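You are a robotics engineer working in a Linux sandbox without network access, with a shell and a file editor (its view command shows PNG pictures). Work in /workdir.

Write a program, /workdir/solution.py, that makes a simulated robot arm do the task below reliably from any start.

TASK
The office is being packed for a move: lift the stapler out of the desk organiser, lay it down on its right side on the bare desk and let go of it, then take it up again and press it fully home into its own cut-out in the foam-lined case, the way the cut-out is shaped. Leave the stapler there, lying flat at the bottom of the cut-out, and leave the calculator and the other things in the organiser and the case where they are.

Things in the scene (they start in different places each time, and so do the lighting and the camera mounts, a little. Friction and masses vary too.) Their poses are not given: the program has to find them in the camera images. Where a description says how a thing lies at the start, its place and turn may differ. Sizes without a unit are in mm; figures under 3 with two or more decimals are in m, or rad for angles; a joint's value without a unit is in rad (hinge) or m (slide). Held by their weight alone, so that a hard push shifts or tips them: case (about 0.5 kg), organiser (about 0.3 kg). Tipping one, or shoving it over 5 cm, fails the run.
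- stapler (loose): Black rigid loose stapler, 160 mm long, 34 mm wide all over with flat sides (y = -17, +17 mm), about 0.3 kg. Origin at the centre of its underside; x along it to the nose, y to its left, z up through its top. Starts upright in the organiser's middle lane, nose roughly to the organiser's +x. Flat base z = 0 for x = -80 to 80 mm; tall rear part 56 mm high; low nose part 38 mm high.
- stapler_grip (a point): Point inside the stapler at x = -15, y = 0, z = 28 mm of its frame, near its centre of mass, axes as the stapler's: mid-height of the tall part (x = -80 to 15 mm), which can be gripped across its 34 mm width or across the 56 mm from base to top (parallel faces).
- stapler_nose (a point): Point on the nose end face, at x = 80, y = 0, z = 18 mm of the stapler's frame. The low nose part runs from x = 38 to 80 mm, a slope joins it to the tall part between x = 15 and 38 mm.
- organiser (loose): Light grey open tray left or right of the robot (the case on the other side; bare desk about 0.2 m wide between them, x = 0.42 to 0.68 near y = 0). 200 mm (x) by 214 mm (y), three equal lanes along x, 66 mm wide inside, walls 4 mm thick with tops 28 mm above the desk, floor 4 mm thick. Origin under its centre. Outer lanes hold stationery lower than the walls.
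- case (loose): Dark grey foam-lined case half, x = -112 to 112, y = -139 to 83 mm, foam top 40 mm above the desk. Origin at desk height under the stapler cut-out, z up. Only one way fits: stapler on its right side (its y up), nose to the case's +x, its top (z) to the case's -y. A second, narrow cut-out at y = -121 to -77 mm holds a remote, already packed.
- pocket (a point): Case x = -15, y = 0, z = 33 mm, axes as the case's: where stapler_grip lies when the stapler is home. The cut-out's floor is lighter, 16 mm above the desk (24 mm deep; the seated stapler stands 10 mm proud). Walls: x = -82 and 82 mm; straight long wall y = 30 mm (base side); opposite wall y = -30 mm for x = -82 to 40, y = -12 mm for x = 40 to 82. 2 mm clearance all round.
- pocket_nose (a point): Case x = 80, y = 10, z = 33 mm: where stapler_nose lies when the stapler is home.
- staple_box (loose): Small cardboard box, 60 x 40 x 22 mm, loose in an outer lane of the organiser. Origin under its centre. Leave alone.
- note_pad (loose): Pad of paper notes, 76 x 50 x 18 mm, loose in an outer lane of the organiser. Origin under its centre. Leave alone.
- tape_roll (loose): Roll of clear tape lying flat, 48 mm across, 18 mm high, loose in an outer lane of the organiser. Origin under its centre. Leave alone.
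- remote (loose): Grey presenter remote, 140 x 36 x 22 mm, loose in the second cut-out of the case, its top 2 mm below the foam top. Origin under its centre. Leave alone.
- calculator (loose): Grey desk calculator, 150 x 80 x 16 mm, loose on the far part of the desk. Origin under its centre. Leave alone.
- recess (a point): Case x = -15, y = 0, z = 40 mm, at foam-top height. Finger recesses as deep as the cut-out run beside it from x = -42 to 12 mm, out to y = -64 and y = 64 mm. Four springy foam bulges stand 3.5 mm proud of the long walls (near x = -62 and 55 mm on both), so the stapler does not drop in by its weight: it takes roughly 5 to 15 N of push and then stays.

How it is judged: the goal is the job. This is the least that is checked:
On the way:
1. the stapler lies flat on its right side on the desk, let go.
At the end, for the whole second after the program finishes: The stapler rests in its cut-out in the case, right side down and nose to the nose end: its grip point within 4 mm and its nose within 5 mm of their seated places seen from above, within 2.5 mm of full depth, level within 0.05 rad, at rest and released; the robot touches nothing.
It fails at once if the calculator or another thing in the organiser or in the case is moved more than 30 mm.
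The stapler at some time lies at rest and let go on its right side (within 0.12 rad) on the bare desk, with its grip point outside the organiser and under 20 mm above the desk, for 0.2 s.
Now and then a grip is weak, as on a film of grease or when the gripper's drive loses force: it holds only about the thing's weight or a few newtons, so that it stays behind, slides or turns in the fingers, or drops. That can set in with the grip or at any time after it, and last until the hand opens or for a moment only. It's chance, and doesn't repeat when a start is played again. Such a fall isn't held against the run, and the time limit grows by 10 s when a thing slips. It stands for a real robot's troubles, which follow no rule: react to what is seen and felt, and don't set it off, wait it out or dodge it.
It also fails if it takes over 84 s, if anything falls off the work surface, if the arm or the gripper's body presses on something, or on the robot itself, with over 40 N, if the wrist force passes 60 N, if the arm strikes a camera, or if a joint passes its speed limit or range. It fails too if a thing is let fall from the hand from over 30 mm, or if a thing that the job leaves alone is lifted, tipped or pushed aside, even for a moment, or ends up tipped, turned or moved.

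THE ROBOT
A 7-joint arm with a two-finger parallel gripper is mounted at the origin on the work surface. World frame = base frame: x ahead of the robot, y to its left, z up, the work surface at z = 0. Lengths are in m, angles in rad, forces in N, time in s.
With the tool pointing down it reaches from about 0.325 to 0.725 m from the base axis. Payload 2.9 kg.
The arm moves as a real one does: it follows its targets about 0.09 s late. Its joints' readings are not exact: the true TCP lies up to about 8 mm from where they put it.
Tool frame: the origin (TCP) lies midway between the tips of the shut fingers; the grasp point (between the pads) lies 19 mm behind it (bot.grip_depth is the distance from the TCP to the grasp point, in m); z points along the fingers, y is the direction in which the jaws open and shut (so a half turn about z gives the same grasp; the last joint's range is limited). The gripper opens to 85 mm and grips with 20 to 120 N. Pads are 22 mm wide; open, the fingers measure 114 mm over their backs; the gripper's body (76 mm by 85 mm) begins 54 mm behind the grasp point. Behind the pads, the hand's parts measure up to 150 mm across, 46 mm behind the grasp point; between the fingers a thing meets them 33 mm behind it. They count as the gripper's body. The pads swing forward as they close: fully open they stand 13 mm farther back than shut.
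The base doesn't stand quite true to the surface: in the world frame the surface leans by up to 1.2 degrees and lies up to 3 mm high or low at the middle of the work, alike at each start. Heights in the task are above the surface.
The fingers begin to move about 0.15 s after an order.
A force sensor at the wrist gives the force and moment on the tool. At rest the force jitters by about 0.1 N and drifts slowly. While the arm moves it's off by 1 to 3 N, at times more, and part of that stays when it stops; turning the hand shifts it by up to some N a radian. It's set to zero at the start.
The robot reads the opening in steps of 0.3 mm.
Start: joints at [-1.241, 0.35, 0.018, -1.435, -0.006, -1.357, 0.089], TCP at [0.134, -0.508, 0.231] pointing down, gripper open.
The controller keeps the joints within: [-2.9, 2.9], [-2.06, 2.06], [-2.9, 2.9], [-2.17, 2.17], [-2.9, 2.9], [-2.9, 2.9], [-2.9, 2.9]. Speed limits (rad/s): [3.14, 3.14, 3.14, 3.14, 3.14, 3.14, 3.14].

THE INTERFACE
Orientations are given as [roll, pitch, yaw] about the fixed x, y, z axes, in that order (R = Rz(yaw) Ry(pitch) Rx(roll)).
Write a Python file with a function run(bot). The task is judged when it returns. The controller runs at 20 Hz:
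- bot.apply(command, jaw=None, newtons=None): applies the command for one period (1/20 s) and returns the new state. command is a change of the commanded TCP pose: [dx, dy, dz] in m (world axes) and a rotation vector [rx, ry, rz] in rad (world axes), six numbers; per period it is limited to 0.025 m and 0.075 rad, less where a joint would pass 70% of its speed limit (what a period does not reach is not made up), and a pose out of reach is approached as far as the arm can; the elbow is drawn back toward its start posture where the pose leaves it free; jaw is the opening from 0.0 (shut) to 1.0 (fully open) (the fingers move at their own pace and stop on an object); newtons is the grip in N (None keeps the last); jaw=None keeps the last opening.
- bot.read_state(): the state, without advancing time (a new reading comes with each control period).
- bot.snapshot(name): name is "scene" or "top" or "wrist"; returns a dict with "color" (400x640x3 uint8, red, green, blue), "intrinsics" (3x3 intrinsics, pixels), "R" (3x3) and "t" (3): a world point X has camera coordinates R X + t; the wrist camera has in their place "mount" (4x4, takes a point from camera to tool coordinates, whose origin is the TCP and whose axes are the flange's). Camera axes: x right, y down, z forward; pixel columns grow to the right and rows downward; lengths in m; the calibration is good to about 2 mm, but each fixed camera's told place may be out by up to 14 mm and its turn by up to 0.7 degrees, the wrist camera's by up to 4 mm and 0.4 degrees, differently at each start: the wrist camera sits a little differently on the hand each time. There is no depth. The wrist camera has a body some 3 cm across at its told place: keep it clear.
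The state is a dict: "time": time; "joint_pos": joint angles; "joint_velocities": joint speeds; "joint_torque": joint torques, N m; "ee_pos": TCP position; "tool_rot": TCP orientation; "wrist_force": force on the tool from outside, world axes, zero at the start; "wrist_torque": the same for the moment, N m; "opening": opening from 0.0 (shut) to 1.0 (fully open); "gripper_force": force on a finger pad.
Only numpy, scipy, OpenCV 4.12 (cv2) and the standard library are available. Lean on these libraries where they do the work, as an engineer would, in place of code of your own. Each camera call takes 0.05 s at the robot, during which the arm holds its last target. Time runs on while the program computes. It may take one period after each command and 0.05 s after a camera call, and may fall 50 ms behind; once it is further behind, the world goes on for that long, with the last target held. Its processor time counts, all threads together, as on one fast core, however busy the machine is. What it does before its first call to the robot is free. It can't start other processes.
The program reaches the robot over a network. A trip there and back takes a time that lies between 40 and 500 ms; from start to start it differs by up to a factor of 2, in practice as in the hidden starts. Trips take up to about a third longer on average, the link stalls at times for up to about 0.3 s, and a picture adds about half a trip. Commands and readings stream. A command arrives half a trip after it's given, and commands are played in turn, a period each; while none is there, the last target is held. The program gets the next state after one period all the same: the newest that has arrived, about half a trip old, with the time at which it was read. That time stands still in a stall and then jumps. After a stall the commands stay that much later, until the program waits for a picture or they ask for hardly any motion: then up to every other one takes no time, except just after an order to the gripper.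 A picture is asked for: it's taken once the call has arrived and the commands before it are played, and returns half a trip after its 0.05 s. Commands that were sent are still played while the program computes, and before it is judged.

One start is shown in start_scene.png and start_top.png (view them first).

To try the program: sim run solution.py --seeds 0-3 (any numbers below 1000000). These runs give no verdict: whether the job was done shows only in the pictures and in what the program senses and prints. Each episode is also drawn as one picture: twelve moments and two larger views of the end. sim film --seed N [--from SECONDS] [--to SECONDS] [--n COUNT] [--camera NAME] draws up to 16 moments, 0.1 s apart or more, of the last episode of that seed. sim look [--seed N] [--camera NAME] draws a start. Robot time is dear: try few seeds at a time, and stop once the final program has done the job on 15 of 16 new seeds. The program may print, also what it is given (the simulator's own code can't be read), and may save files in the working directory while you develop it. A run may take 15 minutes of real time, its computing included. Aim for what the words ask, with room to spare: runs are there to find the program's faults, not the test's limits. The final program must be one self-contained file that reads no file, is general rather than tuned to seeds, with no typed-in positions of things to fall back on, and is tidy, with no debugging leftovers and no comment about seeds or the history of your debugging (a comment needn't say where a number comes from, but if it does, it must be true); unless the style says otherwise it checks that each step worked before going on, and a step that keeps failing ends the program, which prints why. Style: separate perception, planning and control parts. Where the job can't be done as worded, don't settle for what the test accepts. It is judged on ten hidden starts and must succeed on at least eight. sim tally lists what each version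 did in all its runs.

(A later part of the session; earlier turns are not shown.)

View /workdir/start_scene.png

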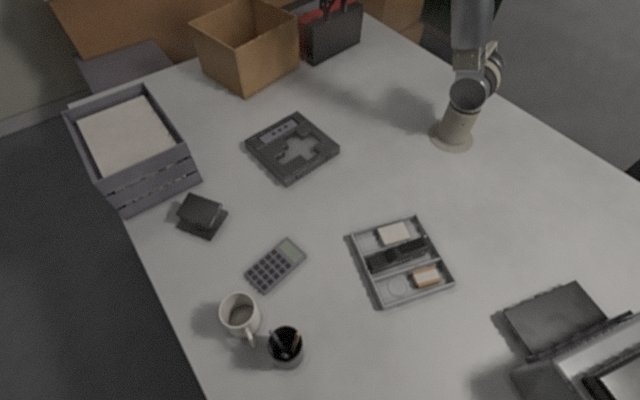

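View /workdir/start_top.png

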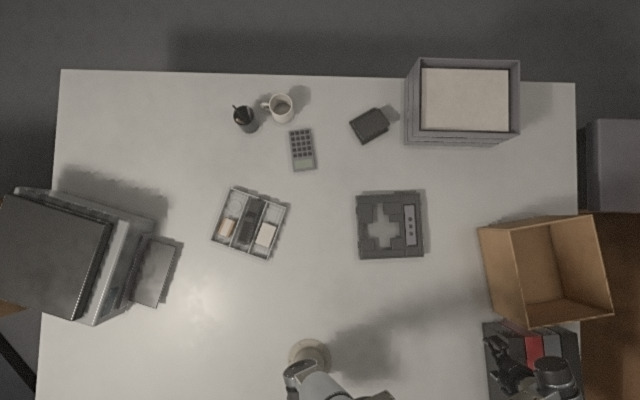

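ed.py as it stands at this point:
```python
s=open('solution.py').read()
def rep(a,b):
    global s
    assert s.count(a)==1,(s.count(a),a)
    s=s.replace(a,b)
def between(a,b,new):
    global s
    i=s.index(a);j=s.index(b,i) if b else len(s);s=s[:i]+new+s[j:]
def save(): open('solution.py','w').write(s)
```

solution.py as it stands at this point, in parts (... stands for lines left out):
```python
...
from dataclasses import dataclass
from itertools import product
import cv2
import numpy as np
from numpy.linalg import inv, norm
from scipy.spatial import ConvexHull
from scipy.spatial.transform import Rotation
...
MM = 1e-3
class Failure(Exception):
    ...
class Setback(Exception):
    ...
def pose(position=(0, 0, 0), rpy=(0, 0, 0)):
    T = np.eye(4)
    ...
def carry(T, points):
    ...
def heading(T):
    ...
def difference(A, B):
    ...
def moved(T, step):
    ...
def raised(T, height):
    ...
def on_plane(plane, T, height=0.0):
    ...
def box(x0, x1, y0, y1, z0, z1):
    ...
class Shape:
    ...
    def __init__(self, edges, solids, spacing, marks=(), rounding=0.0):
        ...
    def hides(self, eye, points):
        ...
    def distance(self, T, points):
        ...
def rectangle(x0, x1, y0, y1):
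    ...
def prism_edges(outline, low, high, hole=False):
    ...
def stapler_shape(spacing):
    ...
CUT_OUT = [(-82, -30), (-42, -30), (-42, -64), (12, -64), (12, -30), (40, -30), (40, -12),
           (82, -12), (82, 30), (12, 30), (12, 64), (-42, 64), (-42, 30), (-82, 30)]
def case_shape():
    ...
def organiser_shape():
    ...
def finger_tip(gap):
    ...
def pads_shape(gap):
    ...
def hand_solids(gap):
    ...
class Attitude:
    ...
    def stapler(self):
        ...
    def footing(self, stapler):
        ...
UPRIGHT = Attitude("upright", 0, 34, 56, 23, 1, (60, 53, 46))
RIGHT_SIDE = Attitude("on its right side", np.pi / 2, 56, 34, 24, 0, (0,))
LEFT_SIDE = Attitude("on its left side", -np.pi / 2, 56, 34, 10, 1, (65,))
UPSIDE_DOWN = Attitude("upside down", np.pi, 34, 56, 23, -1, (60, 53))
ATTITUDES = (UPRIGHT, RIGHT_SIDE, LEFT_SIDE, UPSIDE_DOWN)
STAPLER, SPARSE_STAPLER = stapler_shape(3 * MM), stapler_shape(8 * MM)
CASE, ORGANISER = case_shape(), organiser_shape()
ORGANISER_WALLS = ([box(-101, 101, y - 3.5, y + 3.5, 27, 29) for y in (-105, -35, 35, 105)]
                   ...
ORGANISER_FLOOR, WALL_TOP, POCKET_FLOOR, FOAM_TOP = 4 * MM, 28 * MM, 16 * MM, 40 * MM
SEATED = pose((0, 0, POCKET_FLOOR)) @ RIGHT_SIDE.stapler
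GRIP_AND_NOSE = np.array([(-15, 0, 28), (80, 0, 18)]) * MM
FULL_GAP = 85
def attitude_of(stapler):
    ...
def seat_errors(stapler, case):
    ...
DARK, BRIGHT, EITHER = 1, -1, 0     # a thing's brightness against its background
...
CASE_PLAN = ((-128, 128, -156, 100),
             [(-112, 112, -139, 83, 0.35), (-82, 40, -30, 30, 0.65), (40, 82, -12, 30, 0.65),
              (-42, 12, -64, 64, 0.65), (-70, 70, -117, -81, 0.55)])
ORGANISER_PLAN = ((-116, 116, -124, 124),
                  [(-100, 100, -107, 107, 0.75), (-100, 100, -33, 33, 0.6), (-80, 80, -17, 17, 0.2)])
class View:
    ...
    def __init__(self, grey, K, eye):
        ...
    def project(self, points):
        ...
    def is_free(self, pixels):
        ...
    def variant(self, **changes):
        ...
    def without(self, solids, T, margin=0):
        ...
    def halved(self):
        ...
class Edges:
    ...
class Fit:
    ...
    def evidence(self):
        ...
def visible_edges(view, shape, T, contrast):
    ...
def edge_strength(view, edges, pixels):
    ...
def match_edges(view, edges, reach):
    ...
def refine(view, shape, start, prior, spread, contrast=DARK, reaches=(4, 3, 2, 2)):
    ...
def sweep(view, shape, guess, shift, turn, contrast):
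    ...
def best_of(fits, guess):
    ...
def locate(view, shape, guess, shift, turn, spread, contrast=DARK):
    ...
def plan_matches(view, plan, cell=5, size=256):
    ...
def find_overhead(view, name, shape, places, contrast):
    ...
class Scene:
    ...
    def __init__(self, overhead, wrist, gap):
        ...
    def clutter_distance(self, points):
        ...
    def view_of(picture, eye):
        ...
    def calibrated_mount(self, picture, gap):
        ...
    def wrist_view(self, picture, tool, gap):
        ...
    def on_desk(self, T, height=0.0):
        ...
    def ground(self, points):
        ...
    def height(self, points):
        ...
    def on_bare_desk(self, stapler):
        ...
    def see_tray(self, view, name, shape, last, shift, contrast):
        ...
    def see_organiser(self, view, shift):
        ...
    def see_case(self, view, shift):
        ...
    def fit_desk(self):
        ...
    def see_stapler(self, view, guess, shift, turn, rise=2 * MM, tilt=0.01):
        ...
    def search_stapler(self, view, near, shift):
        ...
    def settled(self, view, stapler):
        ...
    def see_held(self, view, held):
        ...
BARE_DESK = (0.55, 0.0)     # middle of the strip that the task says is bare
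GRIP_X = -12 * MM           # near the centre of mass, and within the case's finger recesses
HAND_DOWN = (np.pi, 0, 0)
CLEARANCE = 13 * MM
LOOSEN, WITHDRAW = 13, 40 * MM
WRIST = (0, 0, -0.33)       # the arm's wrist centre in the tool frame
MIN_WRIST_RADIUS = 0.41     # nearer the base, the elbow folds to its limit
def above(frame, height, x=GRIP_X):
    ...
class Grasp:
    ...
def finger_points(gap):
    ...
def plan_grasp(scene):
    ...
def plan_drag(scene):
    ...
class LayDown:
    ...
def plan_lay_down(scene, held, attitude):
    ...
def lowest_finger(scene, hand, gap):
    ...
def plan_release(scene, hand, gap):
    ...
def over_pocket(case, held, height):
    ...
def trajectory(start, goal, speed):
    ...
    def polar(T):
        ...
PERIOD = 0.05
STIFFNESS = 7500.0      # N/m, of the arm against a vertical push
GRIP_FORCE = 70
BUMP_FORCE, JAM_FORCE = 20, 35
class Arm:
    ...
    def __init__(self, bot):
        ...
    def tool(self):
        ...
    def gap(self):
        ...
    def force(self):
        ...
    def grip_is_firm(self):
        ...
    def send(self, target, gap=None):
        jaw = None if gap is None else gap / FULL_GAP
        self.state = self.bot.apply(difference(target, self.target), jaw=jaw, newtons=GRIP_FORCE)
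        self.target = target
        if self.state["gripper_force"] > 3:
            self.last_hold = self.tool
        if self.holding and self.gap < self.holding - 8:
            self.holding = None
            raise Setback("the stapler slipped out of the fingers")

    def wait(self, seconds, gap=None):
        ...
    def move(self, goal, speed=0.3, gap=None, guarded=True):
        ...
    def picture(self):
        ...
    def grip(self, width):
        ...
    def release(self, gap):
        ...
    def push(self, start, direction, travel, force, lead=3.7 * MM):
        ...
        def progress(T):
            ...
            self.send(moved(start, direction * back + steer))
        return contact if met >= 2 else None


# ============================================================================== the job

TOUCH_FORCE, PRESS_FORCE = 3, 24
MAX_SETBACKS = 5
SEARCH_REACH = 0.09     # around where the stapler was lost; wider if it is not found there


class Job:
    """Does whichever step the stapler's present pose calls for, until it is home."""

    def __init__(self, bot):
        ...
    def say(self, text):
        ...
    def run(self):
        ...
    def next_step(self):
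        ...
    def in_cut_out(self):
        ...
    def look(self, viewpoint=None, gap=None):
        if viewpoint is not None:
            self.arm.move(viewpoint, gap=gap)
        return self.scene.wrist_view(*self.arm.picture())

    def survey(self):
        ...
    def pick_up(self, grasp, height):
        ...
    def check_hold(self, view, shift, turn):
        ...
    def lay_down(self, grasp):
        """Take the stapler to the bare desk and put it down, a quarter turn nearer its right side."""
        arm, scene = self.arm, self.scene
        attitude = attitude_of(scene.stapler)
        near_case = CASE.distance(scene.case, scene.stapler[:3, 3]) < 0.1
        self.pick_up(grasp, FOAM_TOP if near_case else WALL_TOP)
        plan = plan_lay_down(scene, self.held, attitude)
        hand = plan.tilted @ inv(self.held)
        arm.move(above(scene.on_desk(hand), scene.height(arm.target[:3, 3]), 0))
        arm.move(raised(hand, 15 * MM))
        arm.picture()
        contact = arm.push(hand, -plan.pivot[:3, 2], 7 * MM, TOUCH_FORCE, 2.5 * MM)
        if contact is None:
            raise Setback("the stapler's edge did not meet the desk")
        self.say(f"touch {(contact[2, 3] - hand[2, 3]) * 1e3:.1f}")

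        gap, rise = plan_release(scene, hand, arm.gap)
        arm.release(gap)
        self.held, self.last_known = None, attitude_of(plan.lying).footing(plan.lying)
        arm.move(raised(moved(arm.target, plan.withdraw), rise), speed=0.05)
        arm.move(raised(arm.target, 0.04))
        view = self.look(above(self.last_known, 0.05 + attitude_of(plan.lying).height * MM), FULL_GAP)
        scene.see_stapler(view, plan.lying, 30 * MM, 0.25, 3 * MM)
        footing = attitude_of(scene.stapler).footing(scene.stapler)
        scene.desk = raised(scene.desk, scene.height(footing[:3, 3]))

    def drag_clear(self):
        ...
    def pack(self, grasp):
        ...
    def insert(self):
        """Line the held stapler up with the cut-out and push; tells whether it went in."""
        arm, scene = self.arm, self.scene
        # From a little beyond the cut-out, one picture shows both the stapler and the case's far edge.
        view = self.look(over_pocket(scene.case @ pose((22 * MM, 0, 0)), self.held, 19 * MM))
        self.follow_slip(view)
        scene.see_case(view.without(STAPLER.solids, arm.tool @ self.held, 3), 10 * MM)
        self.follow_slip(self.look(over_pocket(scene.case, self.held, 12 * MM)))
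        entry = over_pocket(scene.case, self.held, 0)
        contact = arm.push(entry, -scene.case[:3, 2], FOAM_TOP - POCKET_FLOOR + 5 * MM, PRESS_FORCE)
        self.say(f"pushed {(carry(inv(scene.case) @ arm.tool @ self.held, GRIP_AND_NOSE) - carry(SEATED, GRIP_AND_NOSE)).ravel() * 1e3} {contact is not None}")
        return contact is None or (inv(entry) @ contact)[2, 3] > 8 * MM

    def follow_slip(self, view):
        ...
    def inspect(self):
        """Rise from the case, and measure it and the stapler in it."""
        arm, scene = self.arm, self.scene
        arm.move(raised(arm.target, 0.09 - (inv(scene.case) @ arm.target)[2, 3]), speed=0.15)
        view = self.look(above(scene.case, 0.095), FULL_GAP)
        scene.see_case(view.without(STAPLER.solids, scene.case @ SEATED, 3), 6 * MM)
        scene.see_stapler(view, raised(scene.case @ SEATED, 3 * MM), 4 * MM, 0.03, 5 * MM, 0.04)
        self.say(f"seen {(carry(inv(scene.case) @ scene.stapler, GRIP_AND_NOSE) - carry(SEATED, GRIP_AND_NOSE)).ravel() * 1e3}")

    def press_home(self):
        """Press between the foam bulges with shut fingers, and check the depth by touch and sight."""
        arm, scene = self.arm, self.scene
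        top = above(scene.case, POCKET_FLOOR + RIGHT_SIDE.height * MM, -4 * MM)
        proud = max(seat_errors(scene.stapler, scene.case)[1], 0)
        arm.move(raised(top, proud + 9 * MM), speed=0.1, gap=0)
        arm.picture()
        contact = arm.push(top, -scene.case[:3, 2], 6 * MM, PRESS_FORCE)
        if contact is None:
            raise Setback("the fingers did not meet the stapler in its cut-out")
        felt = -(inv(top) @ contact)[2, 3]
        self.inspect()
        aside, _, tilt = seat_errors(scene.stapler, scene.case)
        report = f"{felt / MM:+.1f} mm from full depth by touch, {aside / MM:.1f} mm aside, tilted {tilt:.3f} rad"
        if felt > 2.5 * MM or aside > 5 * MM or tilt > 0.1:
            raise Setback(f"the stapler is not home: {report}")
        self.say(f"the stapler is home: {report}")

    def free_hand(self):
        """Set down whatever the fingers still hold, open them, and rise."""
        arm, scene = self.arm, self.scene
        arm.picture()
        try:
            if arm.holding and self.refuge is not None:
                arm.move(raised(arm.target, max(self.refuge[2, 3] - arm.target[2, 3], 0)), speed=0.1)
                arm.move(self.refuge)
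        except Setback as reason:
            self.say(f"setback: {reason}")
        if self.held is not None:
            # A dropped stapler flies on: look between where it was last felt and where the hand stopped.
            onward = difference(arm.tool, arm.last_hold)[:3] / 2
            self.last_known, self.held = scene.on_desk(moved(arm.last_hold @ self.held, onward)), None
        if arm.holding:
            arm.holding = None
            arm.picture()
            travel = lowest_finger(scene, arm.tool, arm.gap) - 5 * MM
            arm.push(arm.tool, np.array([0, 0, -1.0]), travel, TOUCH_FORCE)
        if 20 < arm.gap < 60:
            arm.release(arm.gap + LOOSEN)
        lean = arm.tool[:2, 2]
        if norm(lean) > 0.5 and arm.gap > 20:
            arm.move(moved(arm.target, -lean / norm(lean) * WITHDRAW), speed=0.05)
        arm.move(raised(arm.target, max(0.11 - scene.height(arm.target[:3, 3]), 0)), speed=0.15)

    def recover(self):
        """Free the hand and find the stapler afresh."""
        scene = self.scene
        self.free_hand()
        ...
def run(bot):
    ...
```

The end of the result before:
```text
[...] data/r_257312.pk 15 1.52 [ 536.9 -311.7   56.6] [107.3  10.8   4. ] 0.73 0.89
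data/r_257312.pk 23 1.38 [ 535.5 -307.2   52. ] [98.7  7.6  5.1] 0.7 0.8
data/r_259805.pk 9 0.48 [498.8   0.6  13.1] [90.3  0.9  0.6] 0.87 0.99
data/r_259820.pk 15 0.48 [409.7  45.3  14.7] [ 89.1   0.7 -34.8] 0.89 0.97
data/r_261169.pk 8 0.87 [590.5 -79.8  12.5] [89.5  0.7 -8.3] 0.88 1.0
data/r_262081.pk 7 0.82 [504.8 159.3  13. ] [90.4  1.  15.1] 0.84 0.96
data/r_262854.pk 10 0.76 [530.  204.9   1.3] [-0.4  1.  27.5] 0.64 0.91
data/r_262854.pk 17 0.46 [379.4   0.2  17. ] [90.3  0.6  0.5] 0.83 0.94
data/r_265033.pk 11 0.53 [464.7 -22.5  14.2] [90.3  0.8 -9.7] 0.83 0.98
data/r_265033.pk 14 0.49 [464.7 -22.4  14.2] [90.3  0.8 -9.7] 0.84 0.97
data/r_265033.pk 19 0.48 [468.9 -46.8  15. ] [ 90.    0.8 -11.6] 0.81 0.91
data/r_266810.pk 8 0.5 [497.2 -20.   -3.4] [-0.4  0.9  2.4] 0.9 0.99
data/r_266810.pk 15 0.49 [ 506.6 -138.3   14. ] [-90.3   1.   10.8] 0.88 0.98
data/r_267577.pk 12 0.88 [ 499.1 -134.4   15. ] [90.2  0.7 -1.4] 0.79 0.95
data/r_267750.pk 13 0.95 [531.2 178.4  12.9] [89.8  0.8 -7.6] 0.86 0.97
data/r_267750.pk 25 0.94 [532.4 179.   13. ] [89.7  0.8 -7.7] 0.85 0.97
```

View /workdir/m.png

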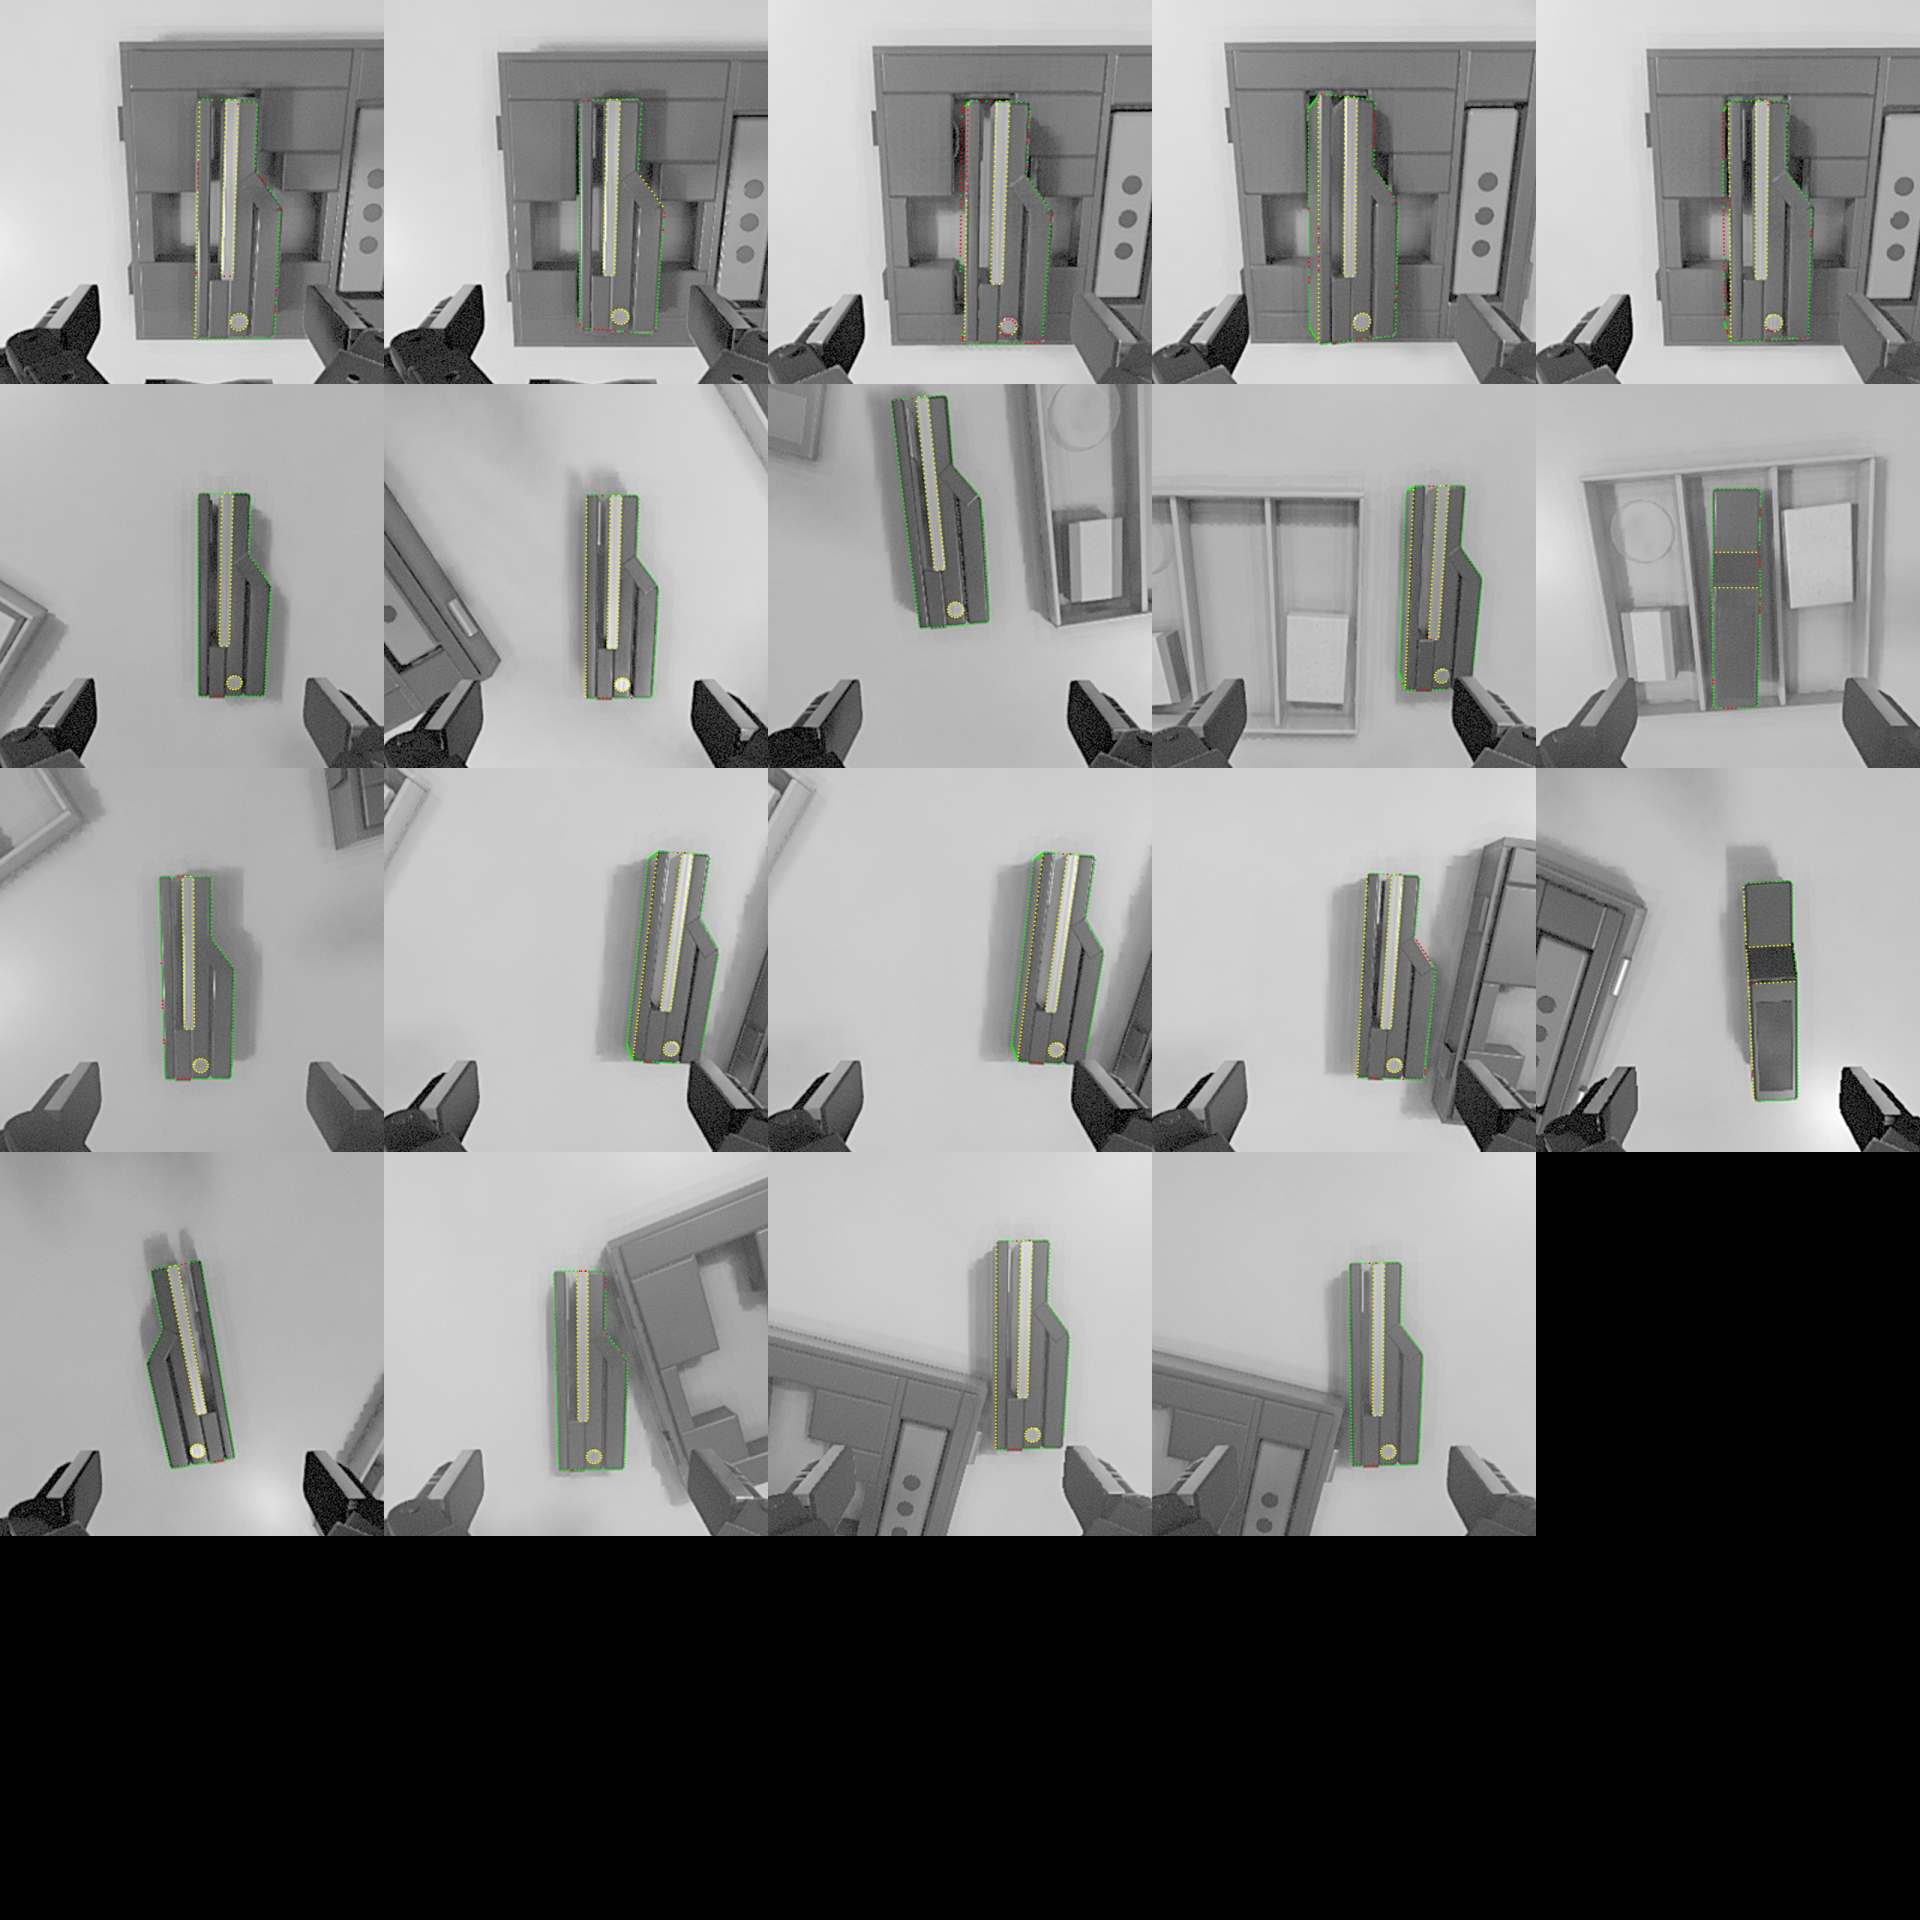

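```bash
cd /workdir; python3 - <<'E'
from ed import *
import re
between('        if self.state["gripper_force"] > 3:',"    def wait",'''        if self.state["gripper_force"] > 1:
            self.last_hold = self.tool
        if self.holding and (self.state["gripper_force"] <= 1 or self.gap < self.holding - 8):
            self.holding = None
            raise Setback("the stapler slipped out of the fingers")

''')
between("        arm.picture()\n        try:","        if 20 < arm.gap",'''        arm.holding = None
        arm.picture()
        if self.held is not None:
            if arm.gap > EMPTY_GAP and self.refuge is not None:
                arm.move(raised(arm.target, max(self.refuge[2, 3] - arm.target[2, 3], 0)), speed=0.1)
                arm.move(self.refuge)
                arm.picture()
            # A dropped stapler flies on: look between where it was last felt and where the hand stopped.
            onward = difference(arm.tool, arm.last_hold)[:3] / 2
            self.last_known = scene.on_desk(moved(arm.last_hold @ self.held, onward))
            if arm.gap > EMPTY_GAP:
                travel = lowest_finger(scene, arm.tool, arm.gap) - 5 * MM
                arm.push(arm.tool, np.array([0, 0, -1.0]), travel, 1.5 * TOUCH_FORCE)
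            self.held = None
''')
rep("if 20 < arm.gap < 60:","if EMPTY_GAP < arm.gap < 60:")
rep("and arm.gap > 20:","and arm.gap > EMPTY_GAP:")
rep("MAX_SETBACKS = 5\n","EMPTY_GAP = 25          # mm; fingers shut further than this hold no stapler\nMAX_SETBACKS = 5\n")
between('        self.say(f"touch','\n        gap, rise',"")
between('        self.say(f"pushed','        return contact is None',"")
between('        self.say(f"seen','\n    def press_home',"")
save()
E
cat -n solution.py | sed -n '1,30p;150,1000p'
```

```text
     1	"""Take the stapler from the organiser, lay it on its right side, and press it into its case.
     2	
     3	The file has five parts: geometry, perception, planning, control, and the job that joins them.
     4	Poses are 4x4 matrices in metres; the things' dimensions are written in millimetres.
     5	"""
     6	from dataclasses import dataclass
     7	from itertools import product
     8	
     9	import cv2
    10	import numpy as np
    11	from numpy.linalg import inv, norm
    12	from scipy.spatial import ConvexHull
    13	from scipy.spatial.transform import Rotation
    14	
    15	cv2.setNumThreads(1)
    16	MM = 1e-3
    17	
    18	
    19	class Failure(Exception):
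    20	    """The job cannot go on."""
    21	
    22	
    23	class Setback(Exception):
    24	    """A step went wrong in a way that a new look and another try may mend."""
    25	
    26	
    27	# ============================================================================= geometry
    28	
    29	def pose(position=(0, 0, 0), rpy=(0, 0, 0)):
    30	    T = np.eye(4)
   150	             for edge in prism_edges(rectangle(-96, 96, y - 33, y + 33), 4, 28, hole=True)]
   151	    return Shape(edges, [box(-100, 100, -107, 107, 0, 28)], 7 * MM)
   152	
   153	
   154	def finger_tip(gap):
   155	    """Tool z of the finger tips at a gap (both mm): they swing back on an arc as the hand opens."""
   156	    return np.sqrt(57.0 ** 2 - (gap / 2 - 5.5) ** 2) - 56.7
   157	
   158	
   159	def pads_shape(gap):
   160	    """The edges of the finger pads that the wrist camera sees against the background."""
   161	    tip, inner, edges, solids = finger_tip(gap), gap / 2 + 1.5, [], []
   162	    for y0, y1 in ((inner, inner + 7), (-inner - 7, -inner)):
   163	        solids.append(box(-10, 10, y0, y1, tip - 37, tip))
   164	        edges += prism_edges(rectangle(-10, 10, y0, y1), tip - 20, tip)
   165	    at_tip = [e for e in edges if e[3][2] == 1]
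   166	    at_back = [e for e in edges if e[3][2] == 0 and e[0][0] < 0]
   167	    return Shape(at_tip + at_back, solids, 1 * MM)
   168	
   169	
   170	def hand_solids(gap):
   171	    """Convex solids, in the tool frame, that cover the hand in the wrist picture."""
   172	    half, tip = gap / 2, finger_tip(gap)
   173	    finger = box(-13, 13, half - 1.5, half + 16, tip - 40, tip + 1)
   174	    links = np.vstack([box(-16, 16, half - 3, half + 33, tip - 45, tip - 35),
   175	                       box(-22, 22, 15, 75, -105, -85)])
   176	    return [s * (1, side, 1) for s in (finger, links) for side in (1, -1)] + [box(-22, 22, -43, 43, -115, -80)]
   177	
   178	
   179	@dataclass(frozen=True)
   180	class Attitude:
   181	    """A way for the stapler to lie, with its section (mm) and how it is handled from there."""
   182	    name: str
   183	    roll: float
   184	    width: float
   185	    height: float
   186	    overlap: float      # how far the finger tips reach down its sides
   187	    tip_over: int       # direction of the quarter turn toward its right side
   188	    tilts: tuple        # degrees of that turn to make in the hand, most first
   189	
   190	    @property
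   191	    def stapler(self):
   192	        """The stapler's pose in its footing: the frame under its middle, x to the nose, z up."""
   193	        return pose((0, 0, self.height / 2 * MM), (self.roll, 0, 0)) @ pose((0, 0, -28 * MM))
   194	
   195	    def footing(self, stapler):
   196	        return stapler @ inv(self.stapler)
   197	
   198	
   199	UPRIGHT = Attitude("upright", 0, 34, 56, 23, 1, (60, 53, 46))
   200	RIGHT_SIDE = Attitude("on its right side", np.pi / 2, 56, 34, 24, 0, (0,))
   201	LEFT_SIDE = Attitude("on its left side", -np.pi / 2, 56, 34, 10, 1, (65,))
   202	UPSIDE_DOWN = Attitude("upside down", np.pi, 34, 56, 23, -1, (60, 53))
   203	ATTITUDES = (UPRIGHT, RIGHT_SIDE, LEFT_SIDE, UPSIDE_DOWN)
   204	
   205	STAPLER, SPARSE_STAPLER = stapler_shape(3 * MM), stapler_shape(8 * MM)
   206	CASE, ORGANISER = case_shape(), organiser_shape()
   207	ORGANISER_WALLS = ([box(-101, 101, y - 3.5, y + 3.5, 27, 29) for y in (-105, -35, 35, 105)]
   208	                   + [box(x - 3, x + 3, -107, 107, 27, 29) for x in (-98, 98)])
   209	ORGANISER_FLOOR, WALL_TOP, POCKET_FLOOR, FOAM_TOP = 4 * MM, 28 * MM, 16 * MM, 40 * MM
   210	SEATED = pose((0, 0, POCKET_FLOOR)) @ RIGHT_SIDE.stapler
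   211	GRIP_AND_NOSE = np.array([(-15, 0, 28), (80, 0, 18)]) * MM
   212	FULL_GAP = 85
   213	
   214	
   215	def attitude_of(stapler):
   216	    return max(ATTITUDES, key=lambda a: a.footing(stapler)[2, 2])
   217	
   218	
   219	def seat_errors(stapler, case):
   220	    """How far the stapler is from home: sideways (m), above full depth (m), and tilt (rad)."""
   221	    local = inv(case) @ stapler
   222	    off = carry(local, GRIP_AND_NOSE) - carry(SEATED, GRIP_AND_NOSE)
   223	    return norm(off[:, :2], axis=1).max(), off[0, 2], np.arccos(min(local[2, 1], 1))
   224	
   225	
   226	# =========================================================================== perception
   227	
   228	DARK, BRIGHT, EITHER = 1, -1, 0     # a thing's brightness against its background
   229	
   230	# Plan views for the overhead search: extent, then (x0, x1, y0, y1, brightness) patches.
   231	CASE_PLAN = ((-128, 128, -156, 100),
   232	             [(-112, 112, -139, 83, 0.35), (-82, 40, -30, 30, 0.65), (40, 82, -12, 30, 0.65),
   233	              (-42, 12, -64, 64, 0.65), (-70, 70, -117, -81, 0.55)])
   234	ORGANISER_PLAN = ((-116, 116, -124, 124),
   235	                  [(-100, 100, -107, 107, 0.75), (-100, 100, -33, 33, 0.6), (-80, 80, -17, 17, 0.2)])
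   236	
   237	
   238	class View:
   239	    """A grey picture with its camera model; eye is the camera's pose."""
   240	
   241	    def __init__(self, grey, K, eye):
   242	        self.grey, self.K, self.eye = grey, np.array(K), eye
   243	        self.smooth = np.sqrt(cv2.GaussianBlur(grey, (0, 0), 0.7) + 10)
   244	        self.gradient = np.dstack(np.gradient(cv2.GaussianBlur(self.smooth, (0, 0), 0.7))[::-1])
   245	        self.free = np.pad(np.ones(np.subtract(grey.shape, 8), np.uint8), 4)
   246	
   247	    def project(self, points):
   248	        q = carry(inv(self.eye), points) @ self.K.T
   249	        return q[:, :2] / np.maximum(q[:, 2:], 1e-3)
   250	
   251	    def is_free(self, pixels):
   252	        u, v = np.rint(pixels).astype(int).T
   253	        return self.free[v.clip(0, self.free.shape[0] - 1), u.clip(0, self.free.shape[1] - 1)] > 0
   254	
   255	    def variant(self, **changes):
   256	        view = object.__new__(View)
   257	        view.__dict__.update(self.__dict__, **changes)
   258	        return view
   259	
   260	    def without(self, solids, T, margin=0):
   261	        """This view, ignoring what the convex solids at pose T cover, and a margin in pixels."""
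   262	        free = self.free.copy()
   263	        for solid in solids:
   264	            pixels = np.rint(self.project(carry(T, solid))).clip(-5000, 5000).astype(np.int32)
   265	            cv2.fillConvexPoly(free, cv2.convexHull(pixels), 0)
   266	            cv2.polylines(free, [cv2.convexHull(pixels)], True, 0, 2 * margin + 1)
   267	        return self.variant(free=free, gradient=self.gradient * free[..., None])
   268	
   269	    def halved(self):
   270	        view = View(cv2.pyrDown(self.grey), np.diag([0.5, 0.5, 1]) @ self.K, self.eye)
   271	        free = self.free[::2, ::2].copy()
   272	        return view.variant(free=free, gradient=view.gradient * free[..., None])
   273	
   274	
   275	@dataclass
   276	class Edges:
   277	    """A shape's visible edge points in one view."""
   278	    world: np.ndarray
   279	    pixels: np.ndarray
   280	    normal: np.ndarray
   281	    sign: np.ndarray    # expected brightness step along the normal, 0 if unknown
   282	    weight: np.ndarray
   283	
   284	
   285	@dataclass
   286	class Fit:
   287	    pose: np.ndarray
   288	    score: float = 0    # mean edge strength along the fitted shape
   289	    support: float = 0  # share of its edge points that have a picture edge on them
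   290	    length: float = 0   # weighted count of those points
   291	
   292	    @property
   293	    def evidence(self):
   294	        """Compares poses that show different amounts of edge: strength above what clutter gives."""
   295	        return (self.score - 0.4) * self.length
   296	
   297	
   298	def visible_edges(view, shape, T, contrast):
   299	    eye = carry(inv(T), view.eye[:3, 3])
   300	    sight = eye - shape.points
   301	    sight /= norm(sight, axis=1)[:, None]
   302	    facing = np.c_[(shape.face1 * sight).sum(1), (shape.face2 * sight).sum(1)]
   303	    shown = np.where(shape.painted, facing[:, 1] > 0.5, facing.max(1) > 0.1)
   304	    keep = np.flatnonzero(shown & view.is_free(view.project(carry(T, shape.points))))
   305	    keep = keep[~shape.hides(eye, shape.points[keep])]
   306	    points, along, face1, face2, painted, sight, facing = (
   307	        a[keep] for a in (shape.points, shape.along, shape.face1, shape.face2, shape.painted, sight, facing))
   308	
   309	    # Across each edge, away from the face that the camera sees best.
   310	    first = (facing[:, 0] > facing[:, 1])[:, None]
   311	    front, other = np.where(first, face1, face2), np.where(first, face2, face1)
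   312	    cosine = (front * other).sum(1)[:, None]
   313	    across = np.cross(along, sight)
   314	    across *= np.sign((across * (other - front * cosine)).sum(1))[:, None]
   315	    across /= norm(across, axis=1)[:, None] + 1e-9
   316	
   317	    # A rounded edge has its outline a little inside the sharp corner.
   318	    outline = ~painted & ((facing.min(1) < 0.02) | (contrast == BRIGHT))
   319	    points = points + outline[:, None] * shape.rounding * (across - (front + other) / (1 + cosine))
   320	
   321	    pixels = view.project(carry(T, points))
   322	    tangent, outward = (view.project(carry(T, points + v * MM)) - pixels for v in (along, across))
   323	    normal = np.c_[tangent[:, 1], -tangent[:, 0]] / (norm(tangent, axis=1)[:, None] + 1e-9)
   324	    normal *= np.where((normal * outward).sum(1) < 0, -1, 1)[:, None]
   325	    return Edges(carry(T, points), pixels, normal, outline * contrast, np.select([outline, painted], [1, 0.7], 0.4))
   326	
   327	
   328	def edge_strength(view, edges, pixels):
   329	    """For each row of pixels, how well the picture's gradients agree with the edges (0 to 1)."""
   330	    g = cv2.remap(view.gradient, pixels.astype(np.float32), None, cv2.INTER_LINEAR)
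   331	    normal = edges.normal.astype(np.float32)
   332	    across = g[..., 0] * normal[:, 0] + g[..., 1] * normal[:, 1]
   333	    across = np.where(edges.sign == 0, np.abs(across), across * edges.sign.astype(np.float32)).clip(0)
   334	    return across / (across + 0.15) @ edges.weight / max(edges.weight.sum(), 30)
   335	
   336	
   337	def match_edges(view, edges, reach):
   338	    """The brightness steps within reach pixels of the edges: their pixels and weights."""
   339	    offsets = np.arange(-reach - 1, reach + 1.1, 0.5)
   340	    along = np.c_[-edges.normal[:, 1], edges.normal[:, 0]]
   341	    grid = edges.pixels[:, None] + edges.normal[:, None] * offsets[:, None]
   342	    profile = np.mean([cv2.remap(view.smooth, (grid + along[:, None] * s).astype(np.float32), None,
   343	                                 cv2.INTER_LINEAR, borderMode=cv2.BORDER_REPLICATE)
   344	                       for s in range(-2, 3)], axis=0)
   345	    slope, offsets, sign = profile[:, 2:] - profile[:, :-2], offsets[2:-2], edges.sign[:, None]
   346	    slope = np.where(sign == 0, np.abs(slope), slope * sign)
   347	    left, mid, right = slope[:, :-2], slope[:, 1:-1], slope[:, 2:]
   348	    peaks = np.where((mid >= left) & (mid > right) & (mid > 0.1), mid, 0)
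   349	    best = (peaks * np.exp(-0.5 * (offsets / reach) ** 2)).argmax(1)
   350	    at = np.arange(len(best)), best
   351	    shift = 0.25 * (left[at] - right[at]) / np.minimum(left[at] - 2 * mid[at] + right[at], -1e-6)
   352	    found = edges.pixels + edges.normal * (offsets[best] + shift.clip(-0.5, 0.5))[:, None]
   353	    return found, np.minimum(peaks[at] / 0.4, 1) * edges.weight
   354	
   355	
   356	def refine(view, shape, start, prior, spread, contrast=DARK, reaches=(4, 3, 2, 2)):
   357	    """Robust fit to the nearest edges, held to a prior pose within spread (m and rad)."""
   358	    T, spread = start, np.array(spread)
   359	    for reach in reaches:
   360	        edges = visible_edges(view, shape, T, contrast)
   361	        if len(edges.pixels) < 10:
   362	            return Fit(T)
   363	        found, weight = match_edges(view, edges, reach)
   364	        points = carry(inv(T), edges.world)
   365	        misses = np.array([((view.project(carry(t, points)) - found) * edges.normal).sum(1)
   366	                           for t in [T] + [moved(T, e * 1e-5) for e in np.eye(6)]])
   367	        miss, J = misses[0], (misses[1:] - misses[0]).T / 1e-5
   368	        step, off = np.zeros(6), difference(T, prior)
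   369	        for scale in (reach, reach / 2, reach / 3, reach / 3):
   370	            w = 0.3 * weight / (1 + ((miss + J @ step) / scale) ** 2)
   371	            step = -np.linalg.solve(J.T @ (J * w[:, None]) + np.diag(spread ** -2.0),
   372	                                    J.T @ (w * miss) + off / spread ** 2)
   373	        T = moved(T, step)
   374	    good = (np.abs(miss + J @ step) < 1.2) & (weight > 0)
   375	    score = edge_strength(view, edges, view.project(carry(T, points))[None])[0]
   376	    return Fit(T, score, good @ edges.weight / edges.weight.sum(), edges.weight.sum())
   377	
   378	
   379	def sweep(view, shape, guess, shift, turn, contrast):
   380	    """Try level shifts and turns about a guess; the best shift for each turn, best first."""
   381	    pitch = 1.7 * norm(view.eye[:3, 3] - guess[:3, 3]) / view.K[0, 0]
   382	    line = np.arange(-round(shift / pitch), round(shift / pitch) + 1) * pitch
   383	    shifts = np.array(list(product(line, line)))
   384	    turns = round(turn * 0.07 / pitch)
   385	    fits = []
   386	    for yaw in np.arange(-turns, turns + 1) * turn / max(turns, 1):
   387	        T = moved(guess, [0, 0, 0, 0, 0, yaw])
   388	        edges = visible_edges(view, shape, T, contrast)
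   389	        if len(edges.pixels) >= 10:
   390	            flow = np.array([view.project(edges.world + e * MM) - edges.pixels for e in np.eye(3)[:2]]) / MM
   391	            scores = edge_strength(view, edges, edges.pixels + np.tensordot(shifts, flow, 1))
   392	            fits.append(Fit(moved(T, shifts[scores.argmax()]), scores.max(), length=edges.weight.sum()))
   393	    return sorted(fits, key=lambda f: -f.score)
   394	
   395	
   396	def best_of(fits, guess):
   397	    return max(fits, key=lambda f: f.score, default=Fit(guess))
   398	
   399	
   400	def locate(view, shape, guess, shift, turn, spread, contrast=DARK):
   401	    """Search about a guess, then refine the most promising poses."""
< truncated lines 283-594 >
...os(azimuth), radius * np.sin(azimuth), z
   714	        yield T
   715	
   716	
   717	# ============================================================================== control
   718	
   719	PERIOD = 0.05
   720	STIFFNESS = 7500.0      # N/m, of the arm against a vertical push
   721	GRIP_FORCE = 70
   722	BUMP_FORCE, JAM_FORCE = 20, 35
   723	
   724	
   725	class Arm:
   726	    """Streams targets to the robot and watches its readings."""
   727	
   728	    def __init__(self, bot):
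   729	        self.bot = bot
   730	        self.state = bot.read_state()
   731	        self.target = self.tool
   732	        self.holding = None         # width (mm) of what the fingers should be holding
   733	        self.last_hold = self.tool  # the tool's pose when the pads last felt something
   734	
   735	    @property
   736	    def tool(self):
   737	        return pose(self.state["ee_pos"], self.state["tool_rot"])
   738	
   739	    @property
   740	    def gap(self):
   741	        return self.state["opening"] * FULL_GAP
   742	
   743	    @property
   744	    def force(self):
   745	        return np.array(self.state["wrist_force"])
   746	
   747	    @property
   748	    def grip_is_firm(self):
   749	        return self.state["gripper_force"] > GRIP_FORCE / 2
   750	
   751	    def send(self, target, gap=None):
   752	        jaw = None if gap is None else gap / FULL_GAP
   753	        self.state = self.bot.apply(difference(target, self.target), jaw=jaw, newtons=GRIP_FORCE)
   754	        self.target = target
   755	        if self.state["gripper_force"] > 1:
   756	            self.last_hold = self.tool
   757	        if self.holding and (self.state["gripper_force"] <= 1 or self.gap < self.holding - 8):
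   758	            self.holding = None
   759	            raise Setback("the stapler slipped out of the fingers")
   760	
   761	    def wait(self, seconds, gap=None):
   762	        for _ in range(round(seconds / PERIOD)):
   763	            self.send(self.target, gap)
   764	
   765	    def move(self, goal, speed=0.3, gap=None, guarded=True):
   766	        start = self.force
   767	        for target in trajectory(self.target, goal, speed):
   768	            self.send(target, gap)
   769	            if guarded and norm(self.force) > max(BUMP_FORCE, norm(start) + 10):
   770	                self.move(raised(self.tool, 5 * MM), guarded=False)
   771	                raise Setback("the hand met something on its way")
   772	
   773	    def picture(self):
   774	        """A wrist picture from rest, with the tool's pose and the gap at that moment.
   775	
   776	        The target is afterwards counted from where the arm really stands.
   777	        """
   778	        for _ in range(3):
   779	            self.wait(0.25)
   780	            picture = self.bot.snapshot("wrist")
   781	            self.state = self.bot.read_state()
   782	            tool, gap, time = self.tool, self.gap, self.state["time"]
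   783	            self.wait(PERIOD)
   784	            if norm(difference(self.tool, tool)[:3]) <= 0.012 * (self.state["time"] - time):
   785	                break
   786	        self.target = self.tool
   787	        return picture, tool, gap
   788	
   789	    def grip(self, width):
   790	        """Shut the fingers gently and check that they stop, firmly, on something of this width (mm)."""
   791	        gaps = {}
   792	        for gap in np.arange(width + 10, width - 90, -2.0):
   793	            self.send(self.target, gap if gap > width - 6 else 0)
   794	            if norm(self.force) > JAM_FORCE:
   795	                self.move(raised(self.tool, 5 * MM), gap=width + LOOSEN, guarded=False)
   796	                raise Setback("the fingers jammed as they shut")
   797	            gaps[self.state["time"]] = self.gap
   798	            latest = list(gaps.values())[-4:]
   799	            if self.gap < width - 8:
   800	                break
   801	            if self.grip_is_firm and len(latest) == 4 and np.ptp(latest) < 0.5 and self.gap < width + 4:
   802	                self.holding = width
   803	                return
   804	        raise Setback(f"no firm grip: {self.state['gripper_force']:.0f} N at an opening of {self.gap:.0f} mm")
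   805	
   806	    def release(self, gap):
   807	        """Open the fingers to a gap (mm) and check that they have let go."""
   808	        self.holding = None
   809	        for _ in range(round(3 / PERIOD)):
   810	            self.send(self.target, gap)
   811	            if self.gap > gap - 2:
   812	                return
   813	        raise Setback("the fingers did not open")
   814	
   815	    def push(self, start, direction, travel, force, lead=3.7 * MM):
   816	        """Follow a line from start until the force is met, then ease off; the pose there, or None.
   817	
   818	        The target leads the latest reading by no more than lead, which grows only while the hand is
   819	        stopped short of the force, so late readings slow the push but cannot make it harder. Until
   820	        something is touched, sideways errors are steered out as distance is made good.
   821	        """
   822	        def progress(T):
   823	            return (T[:3, 3] - start[:3, 3]) @ direction
   824	
   825	        rest = self.force
   826	        sent, extra, steer = progress(self.target), 0.0, np.zeros(3)
   827	        reached, met, time, touched = [progress(self.tool)], 0, None, False
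   828	        for _ in range(round(15 / PERIOD)):
   829	            if self.state["time"] != time:
   830	                time = self.state["time"]
   831	                reached.append(progress(self.tool))
   832	                felt = (rest - self.force) @ direction
   833	                met = met + 1 if felt > force else 0
   834	                if met >= 2 or reached[-1] > travel:
   835	                    break
   836	                touched |= norm(self.force - rest) > 2.5
   837	                if not touched:
   838	                    aside = self.tool[:3, 3] - start[:3, 3] - direction * reached[-1]
   839	                    steer -= aside * np.clip(0.4 * (reached[-1] - reached[-2]) / lead, 0, 0.15)
   840	                stopped = len(reached) > 15 and reached[-1] - reached[-5] < 0.3 * MM
   841	                extra += 0.08 * (force + 5 - felt) / STIFFNESS if stopped else -0.1 * MM
   842	                extra = np.clip(extra, 0, 3 * MM)
   843	            sent = np.clip(reached[-1] + lead + extra, sent, sent + 0.02 * PERIOD)
   844	            self.send(moved(start, direction * sent + steer))
   845	        contact = self.tool
   846	        for back in np.linspace(sent, reached[-1] - 1 * MM, 5)[1:]:
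   847	            self.send(moved(start, direction * back + steer))
   848	        return contact if met >= 2 else None
   849	
   850	
   851	# ============================================================================== the job
   852	
   853	TOUCH_FORCE, PRESS_FORCE = 3, 24
   854	EMPTY_GAP = 25          # mm; fingers shut further than this hold no stapler
   855	MAX_SETBACKS = 5
   856	SEARCH_REACH = 0.09     # around where the stapler was lost; wider if it is not found there
   857	
   858	
   859	class Job:
   860	    """Does whichever step the stapler's present pose calls for, until it is home."""
   861	
   862	    def __init__(self, bot):
   863	        self.arm = Arm(bot)
   864	        overhead = bot.snapshot("top")
   865	        self.scene = Scene(overhead, bot.snapshot("wrist"), self.arm.gap)
   866	        self.surveyed = False
   867	        self.laid_down = False
   868	        self.disturbed = False  # whether the stapler lies as a mishap left it
   869	        self.held = None        # the stapler's pose in the tool frame, while it is gripped
   870	        self.refuge = None      # the hand's pose over a safe place to set it down
   871	        self.last_known = None  # a frame under the place where it was last
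   872	        self.search_reach = SEARCH_REACH
   873	
   874	    def say(self, text):
   875	        print(f"{self.arm.state['time']:5.1f} s  {text}")
   876	
   877	    def run(self):
   878	        for setbacks in range(MAX_SETBACKS + 1):
   879	            try:
   880	                if setbacks:
   881	                    self.recover()
   882	                while not self.next_step():
   883	                    pass
   884	                return
   885	            except Setback as reason:
   886	                self.say(f"setback: {reason}")
   887	                last_reason = reason
   888	        self.free_hand()
   889	        raise Failure(f"too many setbacks; the last: {last_reason}")
   890	
   891	    def next_step(self):
   892	        """Take one step; tells whether the job is done."""
   893	        scene = self.scene
   894	        if not self.surveyed:
   895	            self.survey()
   896	        on_right_side = attitude_of(scene.stapler) is RIGHT_SIDE
   897	        if on_right_side and scene.on_bare_desk(scene.stapler) and not self.laid_down:
   898	            self.laid_down = True
   899	            self.say("the stapler lies on its right side on the bare desk, let go")
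   900	        if self.laid_down and self.in_cut_out():
   901	            self.press_home()
   902	            return True
   903	        grasp = plan_grasp(scene)
   904	        if grasp is None:
   905	            self.drag_clear()
   906	        elif self.laid_down and on_right_side and grasp.fits_case:
   907	            self.pack(grasp)
   908	        else:
   909	            self.lay_down(grasp)
   910	        return False
   911	
   912	    def in_cut_out(self):
   913	        aside, height, tilt = seat_errors(self.scene.stapler, self.scene.case)
   914	        return aside < 5 * MM and height < FOAM_TOP - POCKET_FLOOR - 5 * MM and tilt < 0.2
   915	
   916	    def look(self, viewpoint=None, gap=None):
   917	        if viewpoint is not None:
   918	            self.arm.move(viewpoint, gap=gap)
   919	        return self.scene.wrist_view(*self.arm.picture())
   920	
   921	    def survey(self):
   922	        """Measure the case, the organiser, the desk under them, and the stapler in its lane."""
   923	        scene = self.scene
   924	        rough = scene.case
   925	        self.arm.move(above(rough, 0.16), speed=0.4)
   926	        scene.see_case(self.look(), 32 * MM)
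   927	        scene.organiser = moved(scene.organiser, difference(scene.case, rough)[:3])
   928	        self.arm.move(above(scene.organiser, 0.16), speed=0.4)
   929	        scene.see_organiser(self.look(), 32 * MM)
   930	        view = self.look(above(scene.organiser, 0.09))
   931	        scene.see_organiser(view, 6 * MM)
   932	        scene.fit_desk()
   933	        self.surveyed, self.last_known = True, scene.organiser
   934	        scene.see_stapler(view, scene.organiser @ pose((0, 0, ORGANISER_FLOOR)), 16 * MM, 0.15, 1 * MM, 0.005)
   935	
   936	    def pick_up(self, grasp, height):
   937	        """Grip the stapler, lift it clear of this height over the desk, and check that it came along."""
   938	        arm, scene = self.arm, self.scene
   939	        attitude = attitude_of(scene.stapler)
   940	        self.last_known = attitude.footing(scene.stapler)
   941	        arm.move(grasp.hand @ pose((0, 0, -(grasp.overlap + 10) * MM)), gap=grasp.gap)
   942	        if not self.disturbed:
   943	            arm.move(grasp.hand, speed=0.08)
   944	        elif arm.push(grasp.hand, grasp.hand[:3, 2], -0.5 * MM, 2 * TOUCH_FORCE) is not None:
   945	            raise Setback("the fingers met something on their way to the grip")
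   946	        arm.grip(attitude.width)
   947	        self.held, self.refuge, self.disturbed = inv(grasp.hand) @ scene.stapler, None, False
   948	        underside = scene.height(carry(scene.stapler, np.vstack(STAPLER.solids))).min()
   949	        arm.move(raised(arm.target, max(height - underside, 0) + CLEARANCE), speed=0.15)
   950	        self.held = self.check_hold(self.look(), 6 * MM, 0.08)
   951	        if not arm.grip_is_firm:
   952	            raise Setback("the grip has gone weak")
   953	
   954	    def check_hold(self, view, shift, turn):
   955	        """The stapler's pose in the hand, provided that it has not slipped by more than this."""
   956	        held = self.scene.see_held(view, self.held)
   957	        slip = None if held is None else difference(held, self.held)
   958	        if slip is None or norm(slip[:3]) > shift or norm(slip[3:]) > turn:
   959	            raise Setback("the stapler has shifted in the fingers")
   960	        return held
   961	
   962	    def lay_down(self, grasp):
   963	        """Take the stapler to the bare desk and put it down, a quarter turn nearer its right side."""
   964	        arm, scene = self.arm, self.scene
   965	        attitude = attitude_of(scene.stapler)
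   966	        near_case = CASE.distance(scene.case, scene.stapler[:3, 3]) < 0.1
   967	        self.pick_up(grasp, FOAM_TOP if near_case else WALL_TOP)
   968	        plan = plan_lay_down(scene, self.held, attitude)
   969	        hand = plan.tilted @ inv(self.held)
   970	        arm.move(above(scene.on_desk(hand), scene.height(arm.target[:3, 3]), 0))
   971	        arm.move(raised(hand, 15 * MM))
   972	        arm.picture()
   973	        contact = arm.push(hand, -plan.pivot[:3, 2], 7 * MM, TOUCH_FORCE, 2.5 * MM)
   974	        if contact is None:
   975	            raise Setback("the stapler's edge did not meet the desk")
   976	
   977	        gap, rise = plan_release(scene, hand, arm.gap)
   978	        arm.release(gap)
   979	        self.held, self.last_known = None, attitude_of(plan.lying).footing(plan.lying)
   980	        arm.move(raised(moved(arm.target, plan.withdraw), rise), speed=0.05)
   981	        arm.move(raised(arm.target, 0.04))
   982	        view = self.look(above(self.last_known, 0.05 + attitude_of(plan.lying).height * MM), FULL_GAP)
   983	        scene.see_stapler(view, plan.lying, 30 * MM, 0.25, 3 * MM)
   984	        footing = attitude_of(scene.stapler).footing(scene.stapler)
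   985	        scene.desk = raised(scene.desk, scene.height(footing[:3, 3]))
   986	
   987	    def drag_clear(self):
   988	        """Slide the stapler away from a wall under the shut finger tips."""
   989	        arm = self.arm
   990	        top, shift = plan_drag(self.scene)
   991	        arm.move(raised(top, 9 * MM), speed=0.1, gap=0)
   992	        arm.picture()
   993	        if arm.push(top, top[:3, 2], 8 * MM, 2 * TOUCH_FORCE, 2.5 * MM) is not None:
   994	            arm.move(moved(arm.tool, shift + top[:3, 2] * 1.5 * MM), speed=0.04)
   995	        raise Setback("the fingers had no room beside the stapler")
   996	
   997	    def pack(self, grasp):
   998	        """Carry the stapler to the case, line it up with its cut-out, push it in and let go."""
   999	        arm, scene = self.arm, self.scene
  1000	        self.pick_up(grasp, FOAM_TOP + 6 * MM)
```

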